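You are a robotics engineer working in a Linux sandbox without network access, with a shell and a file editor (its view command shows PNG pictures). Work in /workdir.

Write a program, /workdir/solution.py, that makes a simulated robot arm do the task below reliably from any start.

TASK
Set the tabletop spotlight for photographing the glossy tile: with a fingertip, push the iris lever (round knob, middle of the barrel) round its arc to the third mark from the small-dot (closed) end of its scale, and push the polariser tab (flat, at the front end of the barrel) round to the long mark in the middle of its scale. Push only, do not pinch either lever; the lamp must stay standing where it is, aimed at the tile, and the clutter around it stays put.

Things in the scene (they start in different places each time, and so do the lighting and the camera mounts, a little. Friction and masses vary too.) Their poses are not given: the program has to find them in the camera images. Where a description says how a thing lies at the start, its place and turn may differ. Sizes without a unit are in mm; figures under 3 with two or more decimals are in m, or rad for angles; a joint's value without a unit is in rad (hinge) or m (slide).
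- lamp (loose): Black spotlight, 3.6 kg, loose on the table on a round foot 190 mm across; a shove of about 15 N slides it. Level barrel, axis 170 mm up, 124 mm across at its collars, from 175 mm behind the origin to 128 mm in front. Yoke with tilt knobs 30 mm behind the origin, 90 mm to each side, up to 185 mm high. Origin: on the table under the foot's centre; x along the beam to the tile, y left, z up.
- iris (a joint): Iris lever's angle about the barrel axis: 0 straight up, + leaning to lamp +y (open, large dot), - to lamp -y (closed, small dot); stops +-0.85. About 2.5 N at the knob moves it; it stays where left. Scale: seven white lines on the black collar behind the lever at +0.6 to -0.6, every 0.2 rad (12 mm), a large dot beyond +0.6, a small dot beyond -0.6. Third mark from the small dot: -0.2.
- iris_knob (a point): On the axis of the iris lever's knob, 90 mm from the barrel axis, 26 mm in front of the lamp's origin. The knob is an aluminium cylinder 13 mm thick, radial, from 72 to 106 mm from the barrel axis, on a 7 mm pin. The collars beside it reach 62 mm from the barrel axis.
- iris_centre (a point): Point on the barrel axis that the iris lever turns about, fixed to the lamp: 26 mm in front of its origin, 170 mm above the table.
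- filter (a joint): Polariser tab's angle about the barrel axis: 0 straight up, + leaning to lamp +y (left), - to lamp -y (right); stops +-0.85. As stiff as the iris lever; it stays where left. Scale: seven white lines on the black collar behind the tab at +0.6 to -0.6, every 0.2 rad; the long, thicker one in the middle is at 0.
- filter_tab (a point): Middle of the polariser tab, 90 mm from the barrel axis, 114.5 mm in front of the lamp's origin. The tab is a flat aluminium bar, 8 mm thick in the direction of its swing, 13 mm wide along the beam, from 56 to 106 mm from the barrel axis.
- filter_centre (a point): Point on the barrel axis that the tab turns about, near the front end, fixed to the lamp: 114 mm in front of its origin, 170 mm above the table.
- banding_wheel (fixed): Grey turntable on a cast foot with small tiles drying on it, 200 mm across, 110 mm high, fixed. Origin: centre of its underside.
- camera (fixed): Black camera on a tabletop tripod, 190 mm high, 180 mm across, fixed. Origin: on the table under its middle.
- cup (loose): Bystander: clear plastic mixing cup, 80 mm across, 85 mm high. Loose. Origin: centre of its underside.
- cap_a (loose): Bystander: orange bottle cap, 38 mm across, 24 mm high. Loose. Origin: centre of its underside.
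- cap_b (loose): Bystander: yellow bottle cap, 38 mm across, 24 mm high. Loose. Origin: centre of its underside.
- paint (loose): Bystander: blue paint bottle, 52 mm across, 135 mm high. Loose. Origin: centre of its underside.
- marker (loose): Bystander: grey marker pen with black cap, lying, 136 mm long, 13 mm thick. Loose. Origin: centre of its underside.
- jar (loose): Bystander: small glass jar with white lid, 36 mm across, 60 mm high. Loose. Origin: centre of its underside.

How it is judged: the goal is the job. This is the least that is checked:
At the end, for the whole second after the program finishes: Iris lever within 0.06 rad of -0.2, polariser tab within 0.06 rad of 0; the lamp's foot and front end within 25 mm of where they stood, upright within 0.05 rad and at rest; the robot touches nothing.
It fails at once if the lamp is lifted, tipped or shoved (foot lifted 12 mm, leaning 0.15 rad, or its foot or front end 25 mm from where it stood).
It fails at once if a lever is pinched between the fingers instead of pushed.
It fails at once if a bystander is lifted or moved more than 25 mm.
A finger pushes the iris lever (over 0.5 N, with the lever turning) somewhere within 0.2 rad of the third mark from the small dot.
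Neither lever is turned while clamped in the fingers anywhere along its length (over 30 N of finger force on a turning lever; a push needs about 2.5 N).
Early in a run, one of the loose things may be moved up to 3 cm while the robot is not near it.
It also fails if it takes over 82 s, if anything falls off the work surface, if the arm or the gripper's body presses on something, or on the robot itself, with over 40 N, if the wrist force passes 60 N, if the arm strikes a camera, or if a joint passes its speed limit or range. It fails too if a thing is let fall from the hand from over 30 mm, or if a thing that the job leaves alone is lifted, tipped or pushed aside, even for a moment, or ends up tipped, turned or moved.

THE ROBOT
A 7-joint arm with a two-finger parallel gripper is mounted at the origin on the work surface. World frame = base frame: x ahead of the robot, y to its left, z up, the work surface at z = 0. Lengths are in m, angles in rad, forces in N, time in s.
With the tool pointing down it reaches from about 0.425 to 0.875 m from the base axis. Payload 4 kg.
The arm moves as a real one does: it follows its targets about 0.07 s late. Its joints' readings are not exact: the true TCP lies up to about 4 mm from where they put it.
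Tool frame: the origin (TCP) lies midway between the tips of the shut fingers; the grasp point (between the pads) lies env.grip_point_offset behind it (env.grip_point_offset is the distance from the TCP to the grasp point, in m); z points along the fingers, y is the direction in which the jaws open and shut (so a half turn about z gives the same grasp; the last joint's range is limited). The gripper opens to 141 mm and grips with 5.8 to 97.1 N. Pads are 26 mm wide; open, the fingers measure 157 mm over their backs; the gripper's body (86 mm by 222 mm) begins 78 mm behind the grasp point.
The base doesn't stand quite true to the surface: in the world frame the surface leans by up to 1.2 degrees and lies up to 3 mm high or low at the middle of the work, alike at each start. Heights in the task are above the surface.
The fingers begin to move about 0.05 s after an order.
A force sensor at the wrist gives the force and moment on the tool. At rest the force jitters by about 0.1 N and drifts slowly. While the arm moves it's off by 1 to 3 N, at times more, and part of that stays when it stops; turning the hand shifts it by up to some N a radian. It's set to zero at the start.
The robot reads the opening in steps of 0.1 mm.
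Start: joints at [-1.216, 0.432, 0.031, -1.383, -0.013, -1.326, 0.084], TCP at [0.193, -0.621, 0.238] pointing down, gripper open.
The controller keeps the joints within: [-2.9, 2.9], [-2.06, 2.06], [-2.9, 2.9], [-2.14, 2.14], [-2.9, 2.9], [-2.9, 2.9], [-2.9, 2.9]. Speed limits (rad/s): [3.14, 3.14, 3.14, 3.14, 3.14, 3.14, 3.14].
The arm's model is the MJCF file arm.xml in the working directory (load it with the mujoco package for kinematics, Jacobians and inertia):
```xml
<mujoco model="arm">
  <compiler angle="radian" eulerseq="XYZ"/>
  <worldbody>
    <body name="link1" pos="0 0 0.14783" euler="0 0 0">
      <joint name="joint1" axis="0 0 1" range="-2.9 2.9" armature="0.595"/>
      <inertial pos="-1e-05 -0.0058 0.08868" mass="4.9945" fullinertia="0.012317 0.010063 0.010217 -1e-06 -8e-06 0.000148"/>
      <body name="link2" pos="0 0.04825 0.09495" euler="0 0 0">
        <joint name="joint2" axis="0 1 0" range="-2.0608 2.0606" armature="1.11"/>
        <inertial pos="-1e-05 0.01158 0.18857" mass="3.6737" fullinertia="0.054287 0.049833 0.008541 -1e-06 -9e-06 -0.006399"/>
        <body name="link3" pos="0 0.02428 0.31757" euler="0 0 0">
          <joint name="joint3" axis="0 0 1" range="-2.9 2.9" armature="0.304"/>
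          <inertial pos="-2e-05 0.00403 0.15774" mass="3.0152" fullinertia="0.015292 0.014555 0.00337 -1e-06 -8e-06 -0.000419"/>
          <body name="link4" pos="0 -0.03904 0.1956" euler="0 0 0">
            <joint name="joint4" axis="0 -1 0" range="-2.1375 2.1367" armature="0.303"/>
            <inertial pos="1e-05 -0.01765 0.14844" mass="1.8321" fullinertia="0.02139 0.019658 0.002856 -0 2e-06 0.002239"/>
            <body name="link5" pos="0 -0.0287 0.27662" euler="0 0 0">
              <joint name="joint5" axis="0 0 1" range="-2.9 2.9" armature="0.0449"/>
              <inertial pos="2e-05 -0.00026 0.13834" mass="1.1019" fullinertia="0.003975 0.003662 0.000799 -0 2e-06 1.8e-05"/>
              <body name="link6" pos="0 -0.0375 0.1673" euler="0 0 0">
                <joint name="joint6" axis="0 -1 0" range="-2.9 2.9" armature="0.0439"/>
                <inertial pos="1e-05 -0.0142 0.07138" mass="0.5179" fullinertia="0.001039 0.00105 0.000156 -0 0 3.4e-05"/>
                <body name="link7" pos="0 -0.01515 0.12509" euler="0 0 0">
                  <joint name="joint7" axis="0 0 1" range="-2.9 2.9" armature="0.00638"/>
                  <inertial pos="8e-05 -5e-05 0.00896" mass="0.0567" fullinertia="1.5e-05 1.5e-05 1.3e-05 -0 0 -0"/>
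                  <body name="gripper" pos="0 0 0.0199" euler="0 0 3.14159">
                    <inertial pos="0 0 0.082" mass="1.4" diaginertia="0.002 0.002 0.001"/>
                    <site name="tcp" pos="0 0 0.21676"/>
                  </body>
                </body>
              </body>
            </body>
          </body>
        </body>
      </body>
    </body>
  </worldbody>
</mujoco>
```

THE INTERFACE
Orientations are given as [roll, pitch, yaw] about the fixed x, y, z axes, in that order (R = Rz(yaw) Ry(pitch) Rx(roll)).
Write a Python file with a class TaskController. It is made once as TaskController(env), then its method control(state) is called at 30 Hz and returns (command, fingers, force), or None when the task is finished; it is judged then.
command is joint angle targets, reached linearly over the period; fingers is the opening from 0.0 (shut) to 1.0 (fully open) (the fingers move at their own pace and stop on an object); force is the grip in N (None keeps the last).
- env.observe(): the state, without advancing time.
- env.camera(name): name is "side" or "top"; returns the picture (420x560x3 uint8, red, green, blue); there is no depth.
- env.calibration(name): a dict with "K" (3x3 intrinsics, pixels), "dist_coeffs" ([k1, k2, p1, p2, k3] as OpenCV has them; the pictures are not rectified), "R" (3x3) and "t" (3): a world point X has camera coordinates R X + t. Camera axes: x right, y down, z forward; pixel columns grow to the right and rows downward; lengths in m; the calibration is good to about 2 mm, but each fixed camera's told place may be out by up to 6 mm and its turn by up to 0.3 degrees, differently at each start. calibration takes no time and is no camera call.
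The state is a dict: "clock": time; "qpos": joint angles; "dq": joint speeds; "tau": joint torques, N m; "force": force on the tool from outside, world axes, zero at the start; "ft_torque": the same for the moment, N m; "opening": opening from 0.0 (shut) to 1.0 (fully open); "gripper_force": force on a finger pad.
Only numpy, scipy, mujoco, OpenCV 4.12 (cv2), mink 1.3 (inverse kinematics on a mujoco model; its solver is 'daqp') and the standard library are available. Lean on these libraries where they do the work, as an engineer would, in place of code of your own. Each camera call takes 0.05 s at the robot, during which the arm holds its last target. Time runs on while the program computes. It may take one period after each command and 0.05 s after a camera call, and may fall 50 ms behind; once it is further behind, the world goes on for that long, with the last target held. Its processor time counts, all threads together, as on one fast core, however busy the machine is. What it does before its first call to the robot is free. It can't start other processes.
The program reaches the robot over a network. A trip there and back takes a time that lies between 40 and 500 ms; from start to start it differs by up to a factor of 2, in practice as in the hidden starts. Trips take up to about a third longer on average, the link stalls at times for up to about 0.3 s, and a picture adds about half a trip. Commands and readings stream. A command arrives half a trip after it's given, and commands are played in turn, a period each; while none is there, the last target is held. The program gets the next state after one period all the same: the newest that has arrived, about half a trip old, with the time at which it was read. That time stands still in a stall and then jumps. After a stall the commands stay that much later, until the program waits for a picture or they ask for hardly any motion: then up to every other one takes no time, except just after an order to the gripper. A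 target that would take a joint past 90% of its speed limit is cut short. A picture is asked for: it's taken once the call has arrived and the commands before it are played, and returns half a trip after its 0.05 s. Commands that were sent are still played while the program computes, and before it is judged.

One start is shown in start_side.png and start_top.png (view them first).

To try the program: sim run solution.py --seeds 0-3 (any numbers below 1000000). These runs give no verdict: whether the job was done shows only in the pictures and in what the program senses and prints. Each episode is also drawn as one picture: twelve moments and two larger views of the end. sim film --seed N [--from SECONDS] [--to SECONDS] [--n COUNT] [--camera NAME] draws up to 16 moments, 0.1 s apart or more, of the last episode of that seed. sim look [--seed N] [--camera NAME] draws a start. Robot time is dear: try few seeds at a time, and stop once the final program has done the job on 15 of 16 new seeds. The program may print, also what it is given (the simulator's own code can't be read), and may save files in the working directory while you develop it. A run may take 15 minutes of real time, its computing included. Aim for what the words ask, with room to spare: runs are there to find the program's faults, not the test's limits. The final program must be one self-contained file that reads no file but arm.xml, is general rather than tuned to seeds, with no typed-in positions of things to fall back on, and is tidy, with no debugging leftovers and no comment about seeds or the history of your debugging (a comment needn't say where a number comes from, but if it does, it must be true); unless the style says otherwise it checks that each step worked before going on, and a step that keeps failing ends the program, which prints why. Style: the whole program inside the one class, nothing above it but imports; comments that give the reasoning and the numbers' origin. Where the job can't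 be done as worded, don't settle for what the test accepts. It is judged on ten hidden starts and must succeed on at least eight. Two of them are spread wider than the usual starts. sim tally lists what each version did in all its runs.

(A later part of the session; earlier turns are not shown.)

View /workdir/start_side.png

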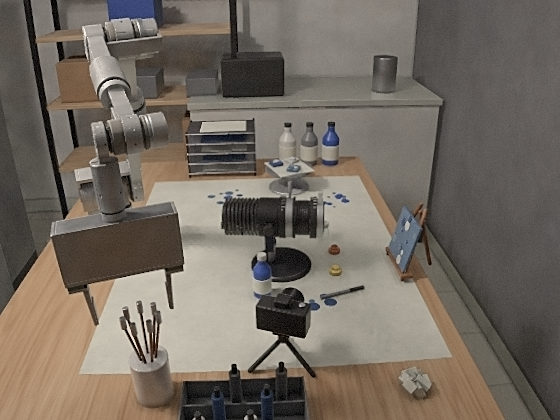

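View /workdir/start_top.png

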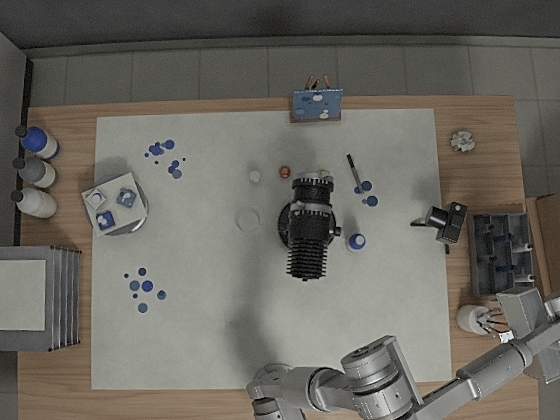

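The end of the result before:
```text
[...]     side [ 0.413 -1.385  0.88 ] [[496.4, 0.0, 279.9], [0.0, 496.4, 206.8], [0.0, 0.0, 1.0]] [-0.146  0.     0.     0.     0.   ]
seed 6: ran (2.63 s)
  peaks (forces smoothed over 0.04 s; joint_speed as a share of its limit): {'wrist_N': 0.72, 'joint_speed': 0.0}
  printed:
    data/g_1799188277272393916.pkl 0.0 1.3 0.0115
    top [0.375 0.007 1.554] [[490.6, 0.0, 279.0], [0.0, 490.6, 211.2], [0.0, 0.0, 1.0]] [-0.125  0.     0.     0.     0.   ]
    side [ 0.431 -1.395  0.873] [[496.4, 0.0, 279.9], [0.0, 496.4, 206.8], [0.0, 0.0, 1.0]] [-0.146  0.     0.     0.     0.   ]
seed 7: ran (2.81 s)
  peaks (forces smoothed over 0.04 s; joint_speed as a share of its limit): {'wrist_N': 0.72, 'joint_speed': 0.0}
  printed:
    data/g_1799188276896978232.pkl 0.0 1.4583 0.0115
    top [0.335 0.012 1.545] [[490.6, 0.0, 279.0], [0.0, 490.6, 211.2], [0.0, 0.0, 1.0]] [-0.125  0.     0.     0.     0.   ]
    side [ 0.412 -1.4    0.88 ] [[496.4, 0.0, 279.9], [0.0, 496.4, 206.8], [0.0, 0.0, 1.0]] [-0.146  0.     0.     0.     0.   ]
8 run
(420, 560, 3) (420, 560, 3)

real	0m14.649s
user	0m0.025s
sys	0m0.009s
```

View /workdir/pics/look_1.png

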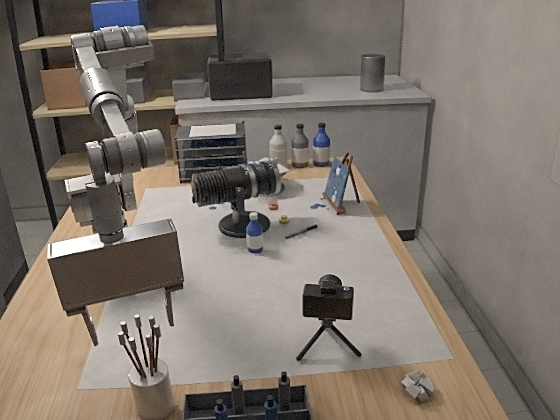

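```bash
cd /workdir; i=0; for n in 1799188270552688605 1799188269146731587 1799188269636850143 1799188270593696111 1799188275718799124 1799188276933423076 1799188277272393916 1799188276896978232; do [ -f data/g_$n.pkl ] && mv data/g_$n.pkl data/s$i.pkl; i=$((i+1)); done; ls data
python -c "
import cv2,numpy as np,pickle
D=[pickle.load(open(f'data/s{i}.pkl','rb')) for i in range(8)]
for c in ('top','side'):
  I=[d[c].mean(0).astype(np.uint8)[...,::-1] for d in D]; I.append(I[0]*0)
  cv2.imwrite(c+'.png',np.vstack([np.hstack(I[k:k+3]) for k in (0,3,6)]))
  print([d[c].astype(float).std(0,ddof=1).mean() for d in D])
print(D[0]['st'])"
```

View /workdir/top.png

View /workdir/side.png

```text
s0.pkl
s1.pkl
s2.pkl
s3.pkl
s4.pkl
s5.pkl
s6.pkl
s7.pkl
[np.float64(2.529483988620844), np.float64(2.5415087513754218), np.float64(2.64443770686061), np.float64(2.7166524656849225), np.float64(2.68972004739021), np.float64(2.6432568928055873), np.float64(2.6771663037495483), np.float64(2.6005749954858643)]
[np.float64(2.5207383627007087), np.float64(2.3413307570115176), np.float64(2.489093821260053), np.float64(2.4115272062330644), np.float64(2.4298619935321932), np.float64(2.3604003415302537), np.float64(2.8224101771721197), np.float64(2.4662505322436523)]
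{'clock': 0.0, 'qpos': array([-1.21931099,  0.43734164,  0.03422589, -1.38821728, -0.01314222,
       -1.32361007,  0.08514004]), 'dq': array([ 0.00129649, -0.00868822, -0.00039887,  0.00629022,  0.00162148,
        0.00548022,  0.00141634]), 'tau': array([  0.2704278 , -34.23395465,  -1.74580132,  14.75110513,
        -1.47287236,  -0.09168329,   0.07817554]), 'force': array([0., 0., 0.]), 'ft_torque': array([-0.00280853, -0.00181666, -0.00422448]), 'gripper_force': 0.0, 'opening': 1.0003487048107031}
```

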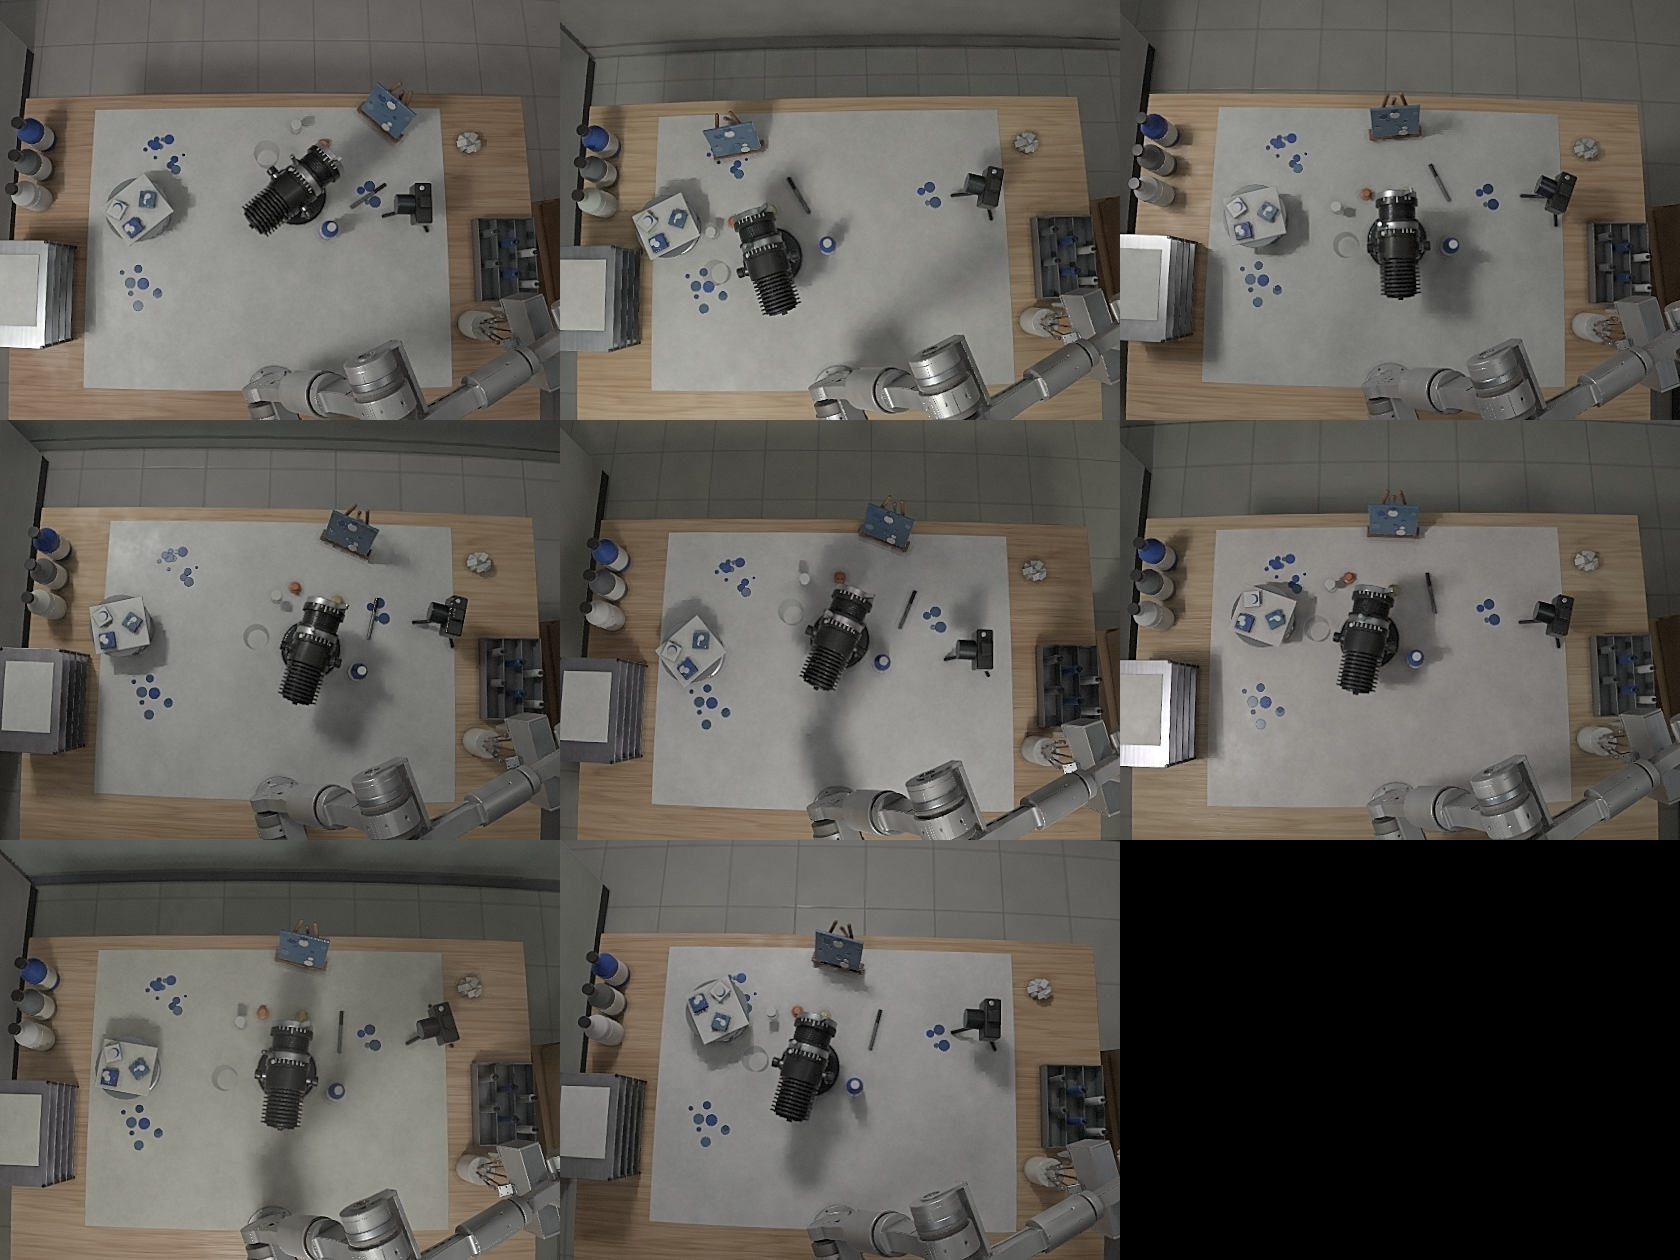

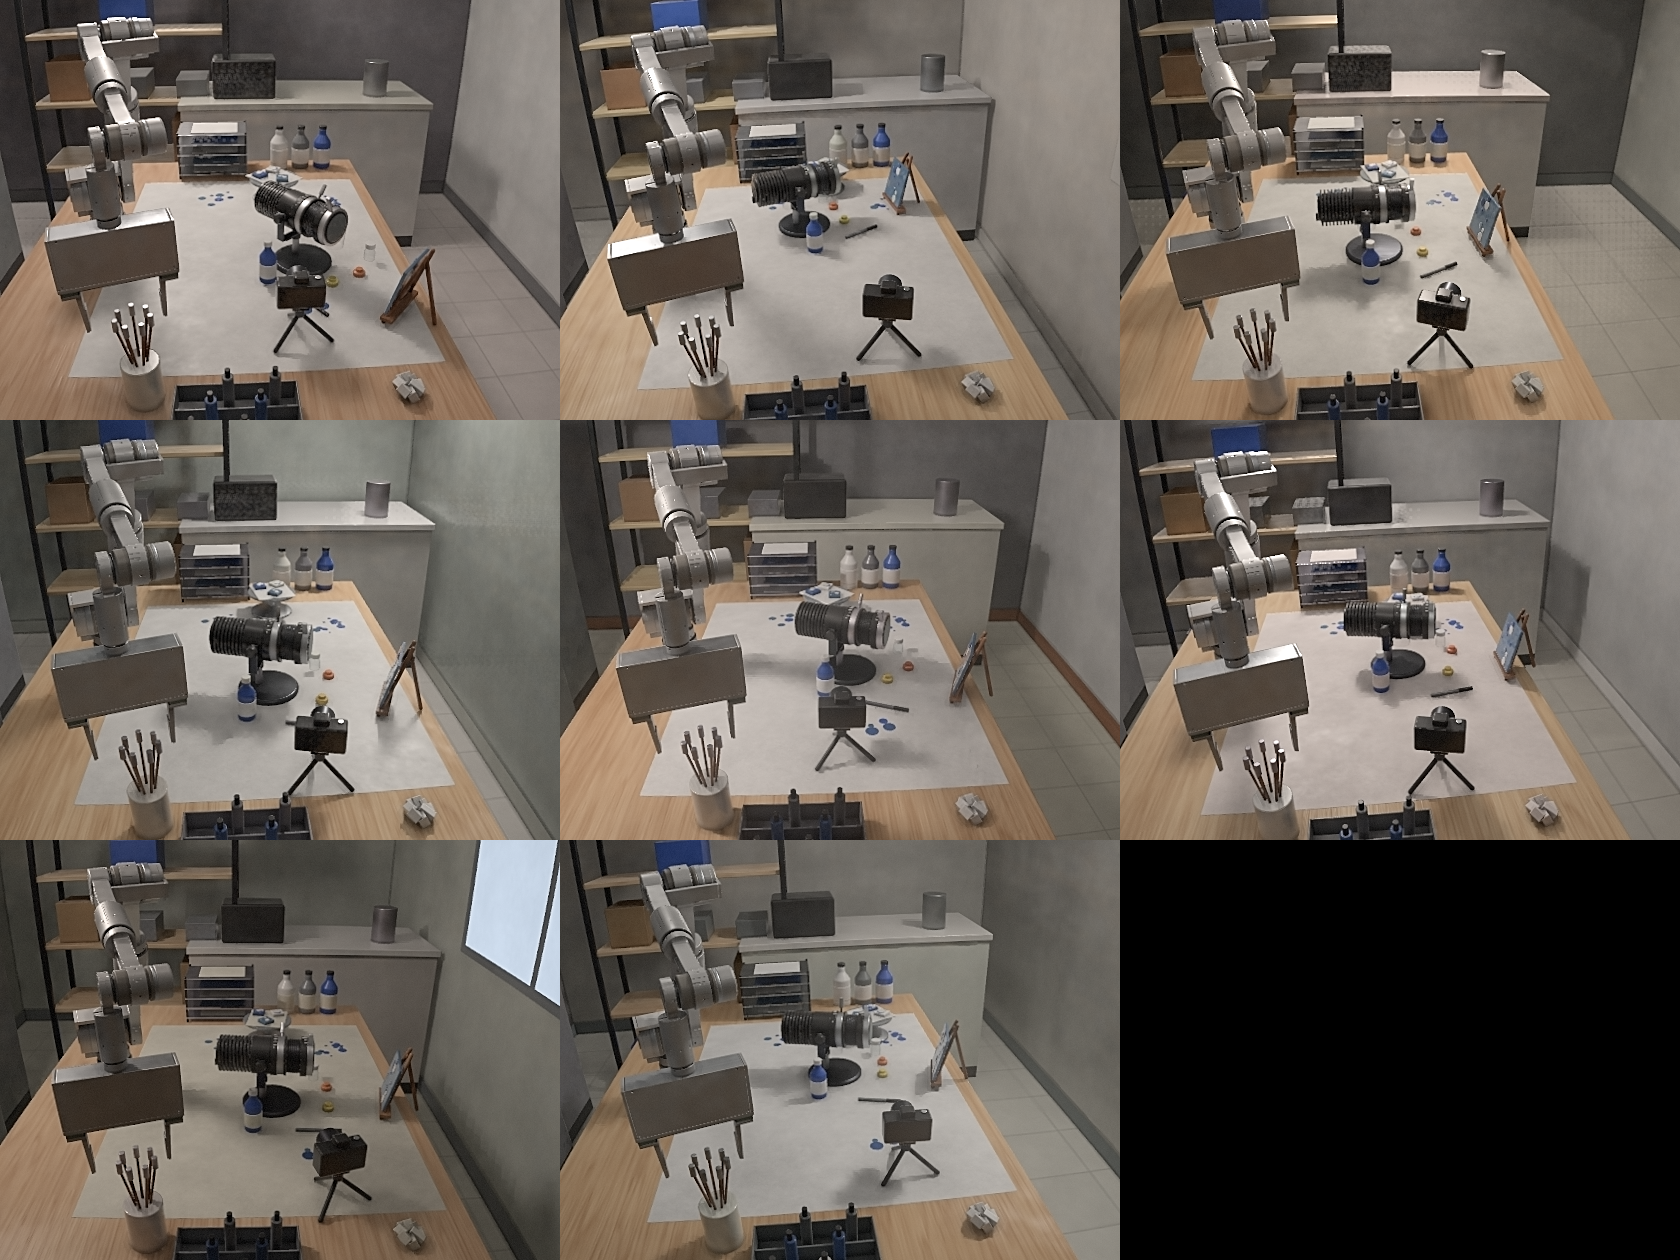

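```bash
cd /workdir; python -c "
import cv2,numpy as np,pickle
D=[pickle.load(open(f'data/s{i}.pkl','rb')) for i in range(8)]
C=[(310,172),(197,232),(279,213),(323,200),(287,190),(250,190),(288,205),(253,198)]
I=[cv2.resize((255*(d['top'].mean(0)[y-35:y+35,x-35:x+35,::-1]/200)**.8).clip(0,255).astype(np.uint8),None,fx=7,fy=7,interpolation=cv2.INTER_CUBIC) for d,(x,y) in zip(D,C)]
cv2.imwrite('top.png',np.vstack([np.hstack(I[:4]),np.hstack(I[4:])]))
C=[(320,215),(260,180),(275,205),(290,218),(305,205),(290,198),(292,215),(287,188)]
I=[cv2.resize((255*(d['side'].mean(0)[y-35:y+35,x-35:x+35,::-1]/220)**.8).clip(0,255).astype(np.uint8),None,fx=7,fy=7,interpolation=cv2.INTER_CUBIC) for d,(x,y) in zip(D,C)]
cv2.imwrite('side.png',np.vstack([np.hstack(I[:4]),np.hstack(I[4:])]))
"
```

View /workdir/top.png

View /workdir/side.png

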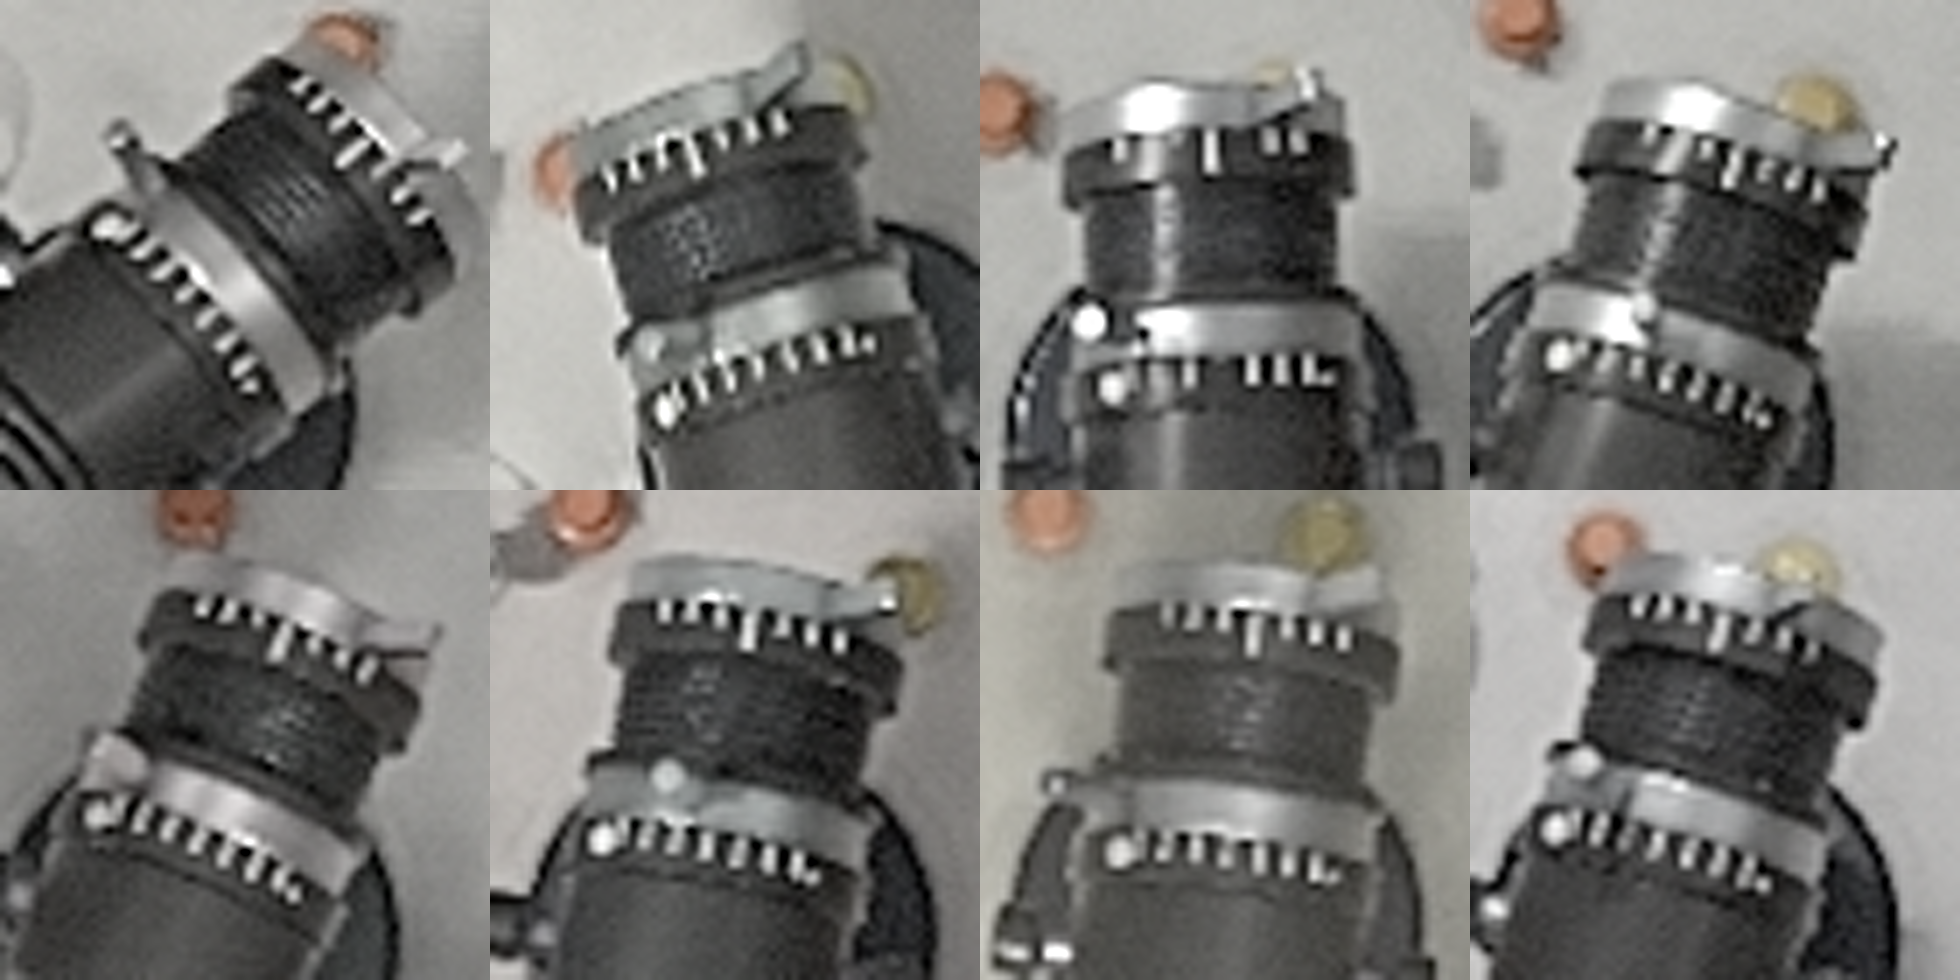

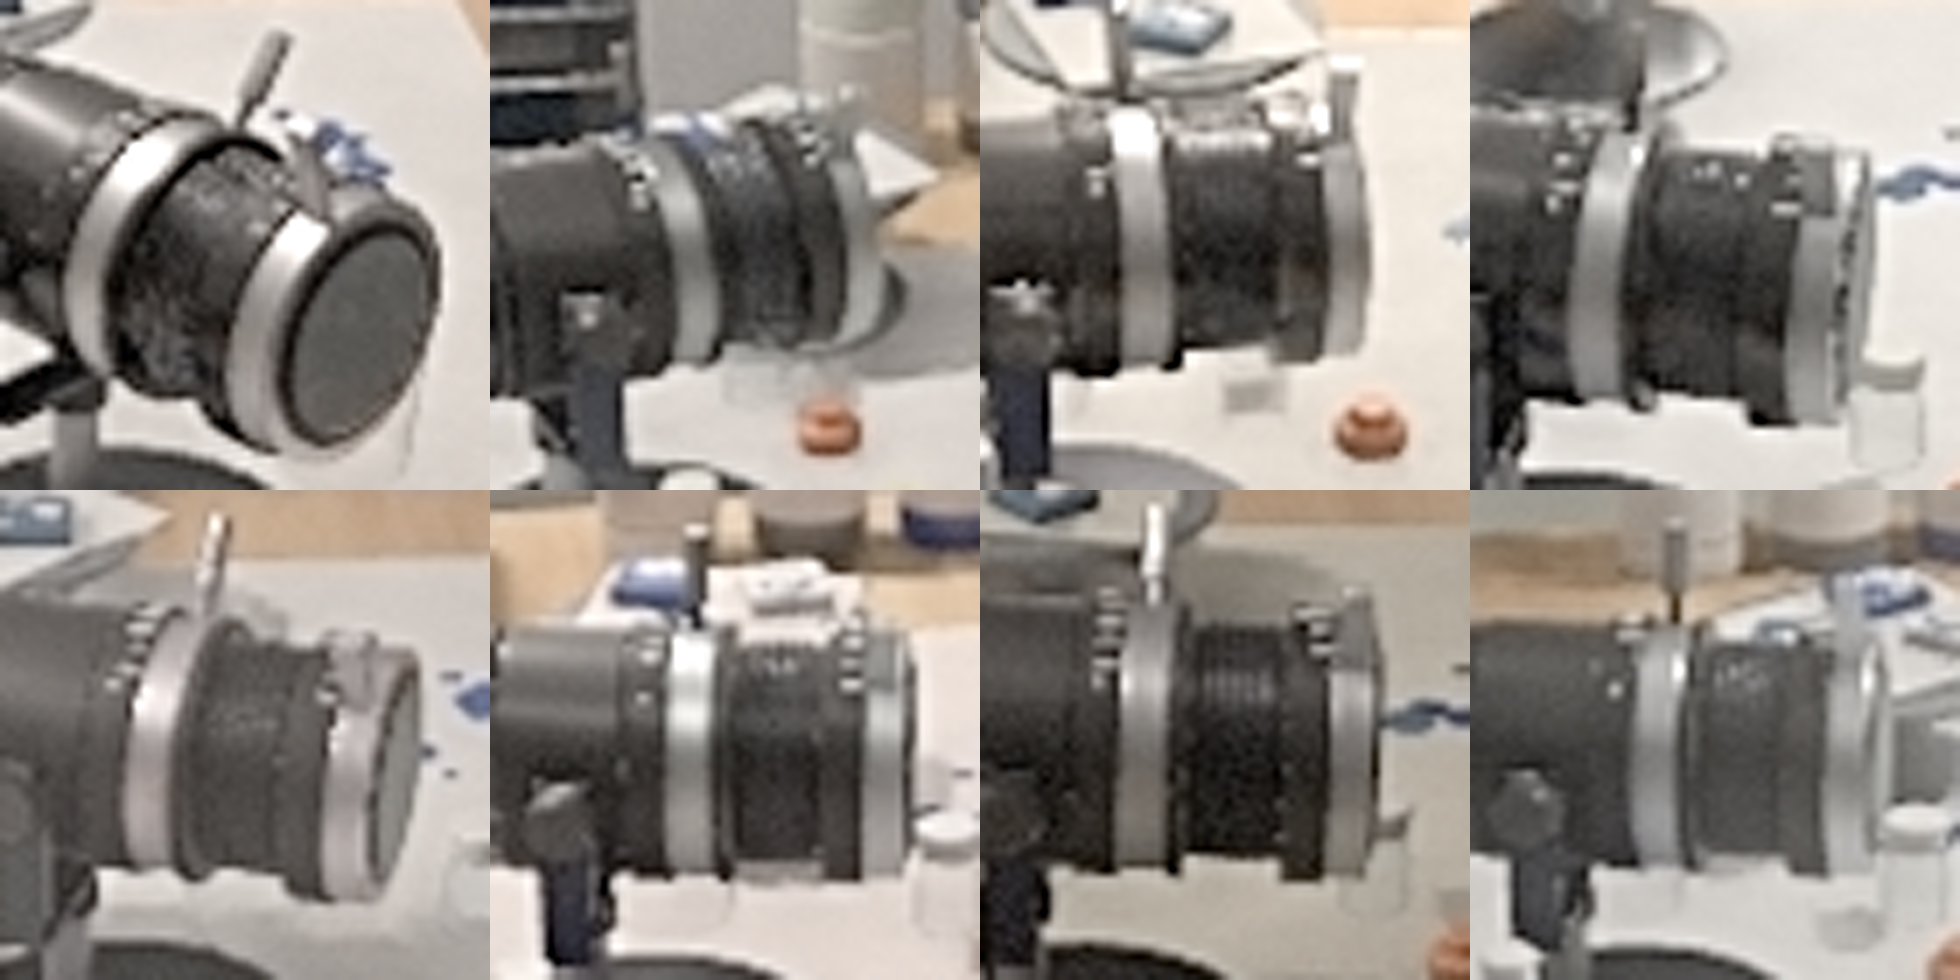

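```bash
cd /workdir; cat > vis0.py <<'E'
import cv2,numpy as np,pickle,time
def proj(c,P):
    P=np.asarray(P,float);X=P@np.array(c['R']).T+c['t'];u=X[...,:2]/X[...,2:];r=(u*u).sum(-1,keepdims=True)
    u=u*(1+c['dist_coeffs'][0]*r);K=np.array(c['K']);return u*[K[0,0],K[1,1]]+K[:2,2]
def samp(I,uv,m=cv2.INTER_LINEAR): return cv2.remap(I.astype(np.float32),uv.astype(np.float32),None,m,borderMode=cv2.BORDER_REPLICATE)
def coarse(I,c):
    s=.005;xs=np.arange(.05,1.15,s);ys=np.arange(-.75,.75,s)
    X,Y=np.meshgrid(xs,ys,indexing='ij');G=samp(np.log(I+10),proj(c,np.stack([X,Y,X*0+.19],-1)))
    k=np.arange(-40,41)*s;U,V=np.meshgrid(k,k,indexing='ij');out=[]
    for a in np.radians(np.arange(-180,180,5)):
        x=U*np.cos(a)+V*np.sin(a);y=abs(-U*np.sin(a)+V*np.cos(a))
        dark=(y<.05)&(x>-.17)&(x<.105);ring=(y<.05)&(abs(x-.028)<.01)
        light=((y<.09)&(x>-.2)&(x<.14))&~((y<.064)&(x>-.178)&(x<.108))&(np.hypot(x,y)>.1)|ring
        dark&=~ring
        T=(light/light.sum()-dark/dark.sum()).astype(np.float32)
        r=cv2.matchTemplate(G,T,cv2.TM_CCORR);_,m,_,(j,i)=cv2.minMaxLoc(r);out.append((m,xs[i+40],ys[j+40],a))
    b=max(out);return b,max(o[0] for o in out if np.cos(o[3]-b[3])<0)
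def W(p,P):
    c,s=np.cos(p[2]),np.sin(p[2]);return P@np.array([[c,s,0],[-s,c,0],[0,0,1]])+[p[0],p[1],0]
if __name__=='__main__':
  A=[];B=[]
  for i in range(8):
    d=pickle.load(open(f'data/s{i}.pkl','rb'));I=d['top'].mean((0,3));t=time.time();b,o=coarse(I,d['cal_top']);print(np.round(b,3),o,time.time()-t)
    x,y=np.meshgrid(np.arange(-.2,.16,.00075),np.arange(.12,-.12,-.00075))
    z=.17+np.sqrt(np.maximum(.06**2-y*y,0))
    A.append(samp(I,proj(d['cal_top'],W(b[1:],np.stack([x,y,z],-1))),cv2.INTER_CUBIC))
    B.append(samp(d['side'].mean((0,3)),proj(d['cal_side'],W(b[1:],np.stack([x,0*y,y+.17],-1))),cv2.INTER_CUBIC))
  cv2.imwrite('z.png',1.3*np.vstack([np.hstack(A[:4]),np.hstack(A[4:]),np.hstack(B[:4]),np.hstack(B[4:])]))
E
python vis0.py
```

View /workdir/z.png

```text
[ 1.088  0.615 -0.07  -0.873] 0.883041501045227 0.10686659812927246
[0.983 0.42  0.21  0.262] 0.8147027492523193 0.10110950469970703
[ 1.004  0.475 -0.015  0.   ] 0.7958329319953918 0.08900189399719238
[ 1.054  0.49  -0.09  -0.262] 0.8568767309188843 0.09809589385986328
[ 0.967  0.54   0.    -0.349] 0.7552065849304199 0.09484267234802246
[ 0.992  0.53   0.08  -0.175] 0.8272278308868408 0.09922432899475098
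[ 0.721  0.5   -0.045 -0.087] 0.5907955765724182 0.10262489318847656
[ 1.095  0.51   0.095 -0.262] 0.8882418870925903 0.06429290771484375
[ WARN:0@1.478] global loadsave.cpp:1063 imwrite_ Unsupported depth image for selected encoder is fallbacked to CV_8U.
```

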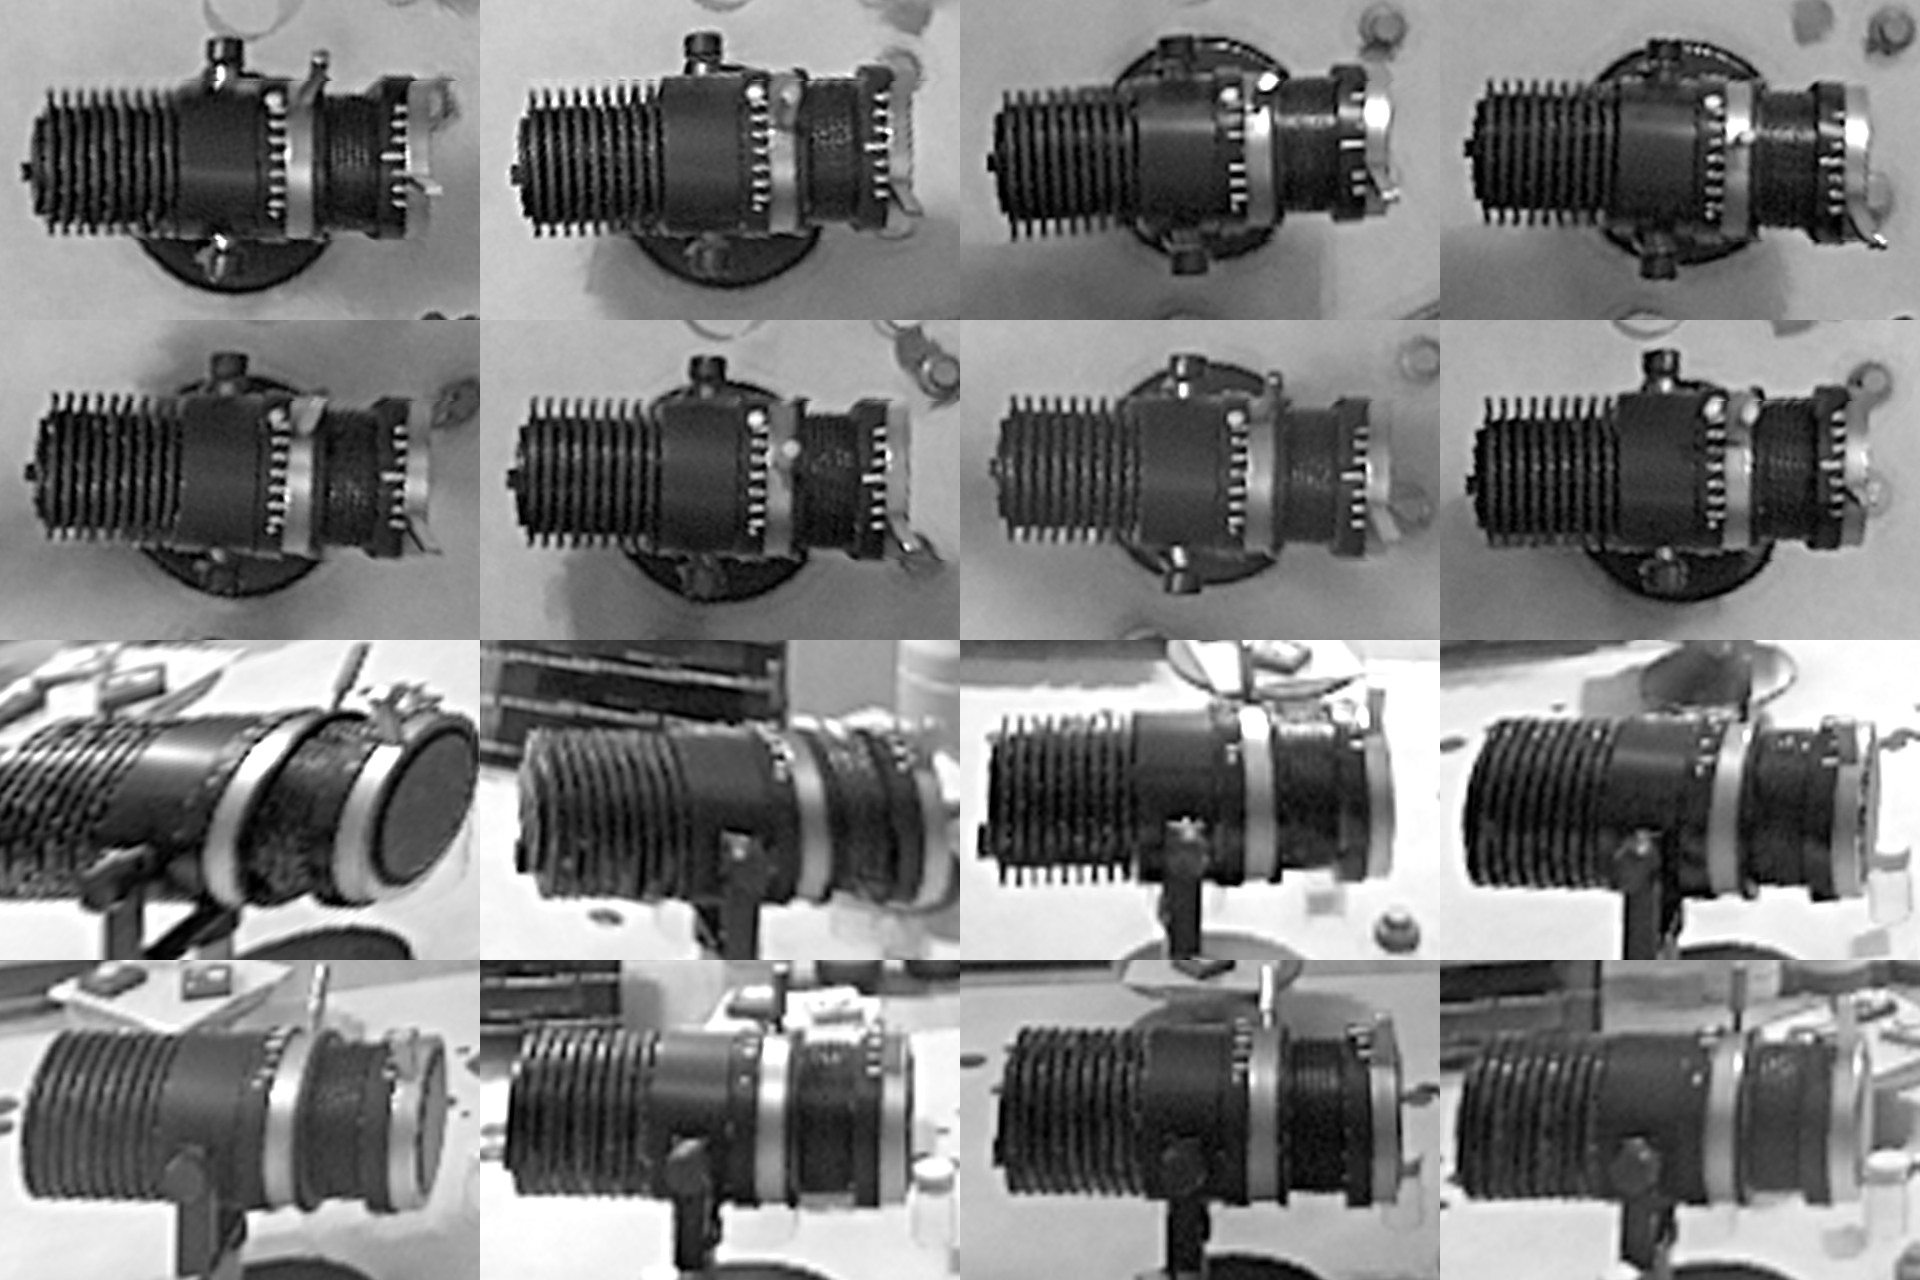

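```bash
cd /workdir; cat > vis1.py <<'E'
from vis0 import *
from scipy.spatial.transform import Rotation as Rot
from scipy.optimize import least_squares
np.set_printoptions(precision=3,suppress=True,linewidth=170)
def RT(p): return Rot.from_euler('xyz',p[3:6]).as_matrix(),p[:3]
def Wd(p,P): R,t=RT(p);return P@R.T+t
def cyl(x,r,a):
    x,r,a=np.broadcast_arrays(x,r,a);return np.stack([x,r*np.sin(a),r*np.cos(a)],-1)
G=dict(r0=.017,r1=.035,r2=.106,tube=.053,col=.062,body=.058,core=.047,foot=.095,fz=.008,m0=.011,m1=.101)
def edges(p,c):
    R,t=RT(p);eye=R.T@(-np.array(c['R']).T@c['t']-t);f=np.arctan2(eye[1],eye[2]);E=[]
    a=f+np.linspace(-1.1,1.1,21)
    for n,s in(('r0',1),('r1',-1),('r2',1)): E.append((n,cyl(G[n],.061,a),cyl(G[n]+s*.001,.061,a)))
    for n,x0,x1,k in(('tube',.05,.078,8),('col',.091,.101,4),('body',-.06,-.005,8),('core',-.155,-.08,16)):
        for s in(-1,1):
            a=f+s*np.arccos(G[n]/np.hypot(*eye[1:]));x=np.linspace(x0,x1,k);E.append((n,cyl(x,G[n],a),cyl(x,G[n]+.001,a)))
    a=np.linspace(0,2*np.pi,90,endpoint=False);d=np.stack([np.cos(a),np.sin(a),0*a],-1);P=d*G['foot']+[0,0,G['fz']-.17]
    v=eye-P;miss=abs(P[:,1]*v[:,2]-P[:,2]*v[:,1])/np.hypot(v[:,1],v[:,2])>.068
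    E.append(('foot',P[miss],(P+.001*d)[miss]))
    return np.concatenate([[e[0]]*len(e[1]) for e in E]),np.vstack([e[1] for e in E]),np.vstack([e[2] for e in E])
def fit(I,c,p,skip,sig):
    p0=p.copy();L=np.sqrt(I)
    for reach in(4,3,2,1.5,1.5):
        n,P,Q=edges(p,c);u=proj(c,P);N=proj(c,Q)-u;sc=np.linalg.norm(N,axis=1);N/=sc[:,None]
        s=np.arange(-reach,reach+.01,.1);pts=u[:,None]+s[:,None]*N[:,None]
        g=samp(I,pts+.7*N[:,None],cv2.INTER_CUBIC)-samp(I,pts-.7*N[:,None],cv2.INTER_CUBIC)
        k=g.argmax(1);ok=(g.max(1)>12)&(k>0)&(k<len(s)-1);tg=u+s[k,None]*N;use=ok&~np.isin(n,skip)
        r=lambda q:((proj(c,Wd(q,P0))-tg)*N).sum(1)
        P0=P
        u=proj(c,Wd(p,P));N=proj(c,Wd(p,Q))-u;sc=np.linalg.norm(N,axis=1);N/=sc[:,None];pts=u[:,None]+s[:,None]*N[:,None]
        g=samp(I,pts+.7*N[:,None],cv2.INTER_CUBIC)-samp(I,pts-.7*N[:,None],cv2.INTER_CUBIC)
        k=g.argmax(1);ok=(g.max(1)>12)&(k>0)&(k<len(s)-1);tg=u+s[k,None]*N;use=ok&~np.isin(n,skip)
        p=least_squares(lambda q:np.r_[r(q)[use],.3*(q-p0)/sig],p,loss='soft_l1',f_scale=.3,x_scale=.01).x
    res=-r(p)/sc
    return p,{str(k):(round(float(np.median(res[ok&(n==k)])),1),int((ok&(n==k)).sum())) for k in np.unique(n) if (ok&(n==k)).any()}
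if __name__=='__main__':
  A=[];B=[]
  for i in range(8):
    d=pickle.load(open(f'data/s{i}.pkl','rb'));I=d['top'].mean((0,3));c=d['cal_top'];b,o=coarse(I,c)
    p,res=fit(I,c,np.array([b[1],b[2],.17,0,0,b[3]]),['body'],np.array([1,1,1e-5,.02,.02,1]));print(p,res)
    S=d['side'].mean((0,3));p2,res=fit(S,d['cal_side'],p,['core'],np.array([1,1e-5,1,.002,.002,.002]));print('     ',(p2-p)*1000,res)
    x,y=np.meshgrid(np.arange(-.2,.16,.00075),np.arange(.12,-.12,-.00075))
    z=np.sqrt(np.maximum(.062**2-y*y,0))
    A.append(samp(I,proj(c,Wd(p,np.stack([x,y,z],-1))),cv2.INTER_CUBIC));B.append(samp(I,proj(c,Wd(p,np.stack([x,y,0*z],-1))),cv2.INTER_CUBIC))
  M=cv2.resize(np.hstack([np.mean(A,0),np.mean(B,0)]),None,fx=2,fy=2)
  for a in A:a[160,::4]=255
  cv2.imwrite('z.png',(1.3*np.vstack([np.hstack(A[:4]),np.hstack(A[4:]),M])).clip(0,255).astype(np.uint8))
E
python vis1.py
```

View /workdir/z.png

```text
[ 0.615 -0.068  0.17  -0.009 -0.008 -0.873] {'body': (-1.5, 12), 'col': (-1.7, 8), 'core': (-1.8, 23), 'foot': (-0.0, 26), 'r0': (-0.6, 19), 'r1': (-0.8, 21), 'r2': (-0.3, 18), 'tube': (-0.9, 14)}
      [-4.279 -0.    -2.882 -0.644 13.859 11.959] {'body': (-0.1, 13), 'col': (-1.1, 7), 'core': (-1.1, 15), 'foot': (0.1, 65), 'r0': (-0.9, 21), 'r1': (-0.9, 21), 'r2': (-0.4, 20), 'tube': (1.5, 9)}
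[ 0.418  0.216  0.17  -0.001  0.012  0.298] {'body': (-1.9, 13), 'col': (-2.0, 8), 'core': (-1.4, 25), 'foot': (-0.1, 26), 'r0': (-0.9, 19), 'r1': (-0.9, 20), 'r2': (-0.5, 17), 'tube': (-1.2, 13)}
      [  8.302  -0.    -16.947  12.737  -0.579  -8.291] {'body': (1.2, 11), 'col': (0.9, 5), 'core': (1.9, 13), 'foot': (1.3, 78), 'r0': (-0.7, 18), 'r1': (-0.7, 21), 'r2': (0.2, 18), 'tube': (0.6, 12)}
[ 0.472 -0.008  0.17  -0.021  0.009  0.051] {'body': (-2.3, 9), 'col': (-2.3, 8), 'core': (0.1, 14), 'foot': (-0.5, 32), 'r0': (-1.0, 18), 'r1': (-0.6, 17), 'r2': (0.3, 19), 'tube': (-1.4, 15)}
      [-3.807  0.     1.346 19.098 -7.631  1.578] {'body': (-1.5, 13), 'col': (-1.4, 8), 'core': (-2.2, 29), 'foot': (-0.1, 71), 'r0': (-1.5, 21), 'r1': (-1.2, 21), 'r2': (0.0, 21), 'tube': (-1.6, 14)}
[ 0.487 -0.088  0.17  -0.021  0.007 -0.297] {'body': (-2.6, 12), 'col': (-1.9, 8), 'core': (-1.2, 25), 'foot': (-0.6, 34), 'r0': (-0.7, 18), 'r1': (-0.0, 21), 'r2': (0.6, 19), 'tube': (-1.3, 15)}
      [ 2.001 -0.    -6.129 16.63  -3.631 13.987] {'body': (-0.6, 11), 'col': (-3.1, 7), 'core': (-0.6, 11), 'foot': (1.0, 71), 'r0': (-0.4, 20), 'r1': (-0.9, 21), 'r2': (-1.1, 16), 'tube': (-1.5, 16)}
[ 0.539  0.004  0.17  -0.004  0.003 -0.376] {'body': (-2.2, 10), 'col': (-1.9, 8), 'core': (-0.3, 16), 'foot': (-0.5, 33), 'r0': (-1.2, 17), 'r1': (-0.3, 18), 'r2': (-0.0, 18), 'tube': (-1.1, 16)}
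      [ 1.438 -0.    -0.613  0.482  5.182 13.138] {'body': (-1.5, 10), 'col': (0.0, 8), 'core': (0.2, 4), 'foot': (1.1, 61), 'r0': (-0.4, 21), 'r1': (-0.7, 21), 'r2': (-0.3, 17), 'tube': (-0.8, 16)}
[ 0.528  0.083  0.17  -0.009  0.006 -0.201] {'body': (-3.1, 14), 'col': (-1.9, 8), 'core': (-2.2, 24), 'foot': (-0.8, 34), 'r0': (-0.8, 18), 'r1': (-0.9, 20), 'r2': (-0.8, 16), 'tube': (-1.4, 15)}
      [-0.667 -0.     1.041  6.942 -0.184  1.779] {'body': (-0.0, 14), 'col': (-3.3, 8), 'core': (-3.4, 6), 'foot': (1.1, 77), 'r0': (-0.6, 21), 'r1': (-1.3, 21), 'r2': (-0.6, 20), 'tube': (-2.0, 16)}
[ 0.498 -0.041  0.17  -0.019  0.008 -0.108] {'body': (-2.4, 11), 'col': (-1.4, 8), 'core': (-2.0, 26), 'foot': (-1.2, 28), 'r0': (-1.1, 18), 'r1': (-0.8, 21), 'r2': (0.3, 17), 'tube': (-1.7, 16)}
      [ 4.348 -0.     1.079 22.795 -8.485  2.713] {'body': (-0.9, 13), 'col': (-3.1, 6), 'core': (1.2, 17), 'foot': (0.9, 77), 'r0': (-1.5, 21), 'r1': (-1.5, 21), 'r2': (-0.9, 20), 'tube': (-1.8, 15)}
[ 0.508  0.103  0.17   0.     0.006 -0.24 ] {'body': (-2.2, 9), 'col': (-1.8, 8), 'core': (-0.2, 15), 'foot': (-0.3, 31), 'r0': (-0.0, 19), 'r1': (-0.3, 19), 'r2': (-0.7, 18), 'tube': (-1.2, 14)}
      [-4.758 -0.    -1.244  1.823  2.262  0.757] {'body': (0.4, 11), 'col': (-3.5, 8), 'core': (-2.0, 1), 'foot': (1.1, 81), 'r0': (-1.0, 20), 'r1': (-1.3, 21), 'r2': (-0.3, 21), 'tube': (-2.0, 16)}
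```

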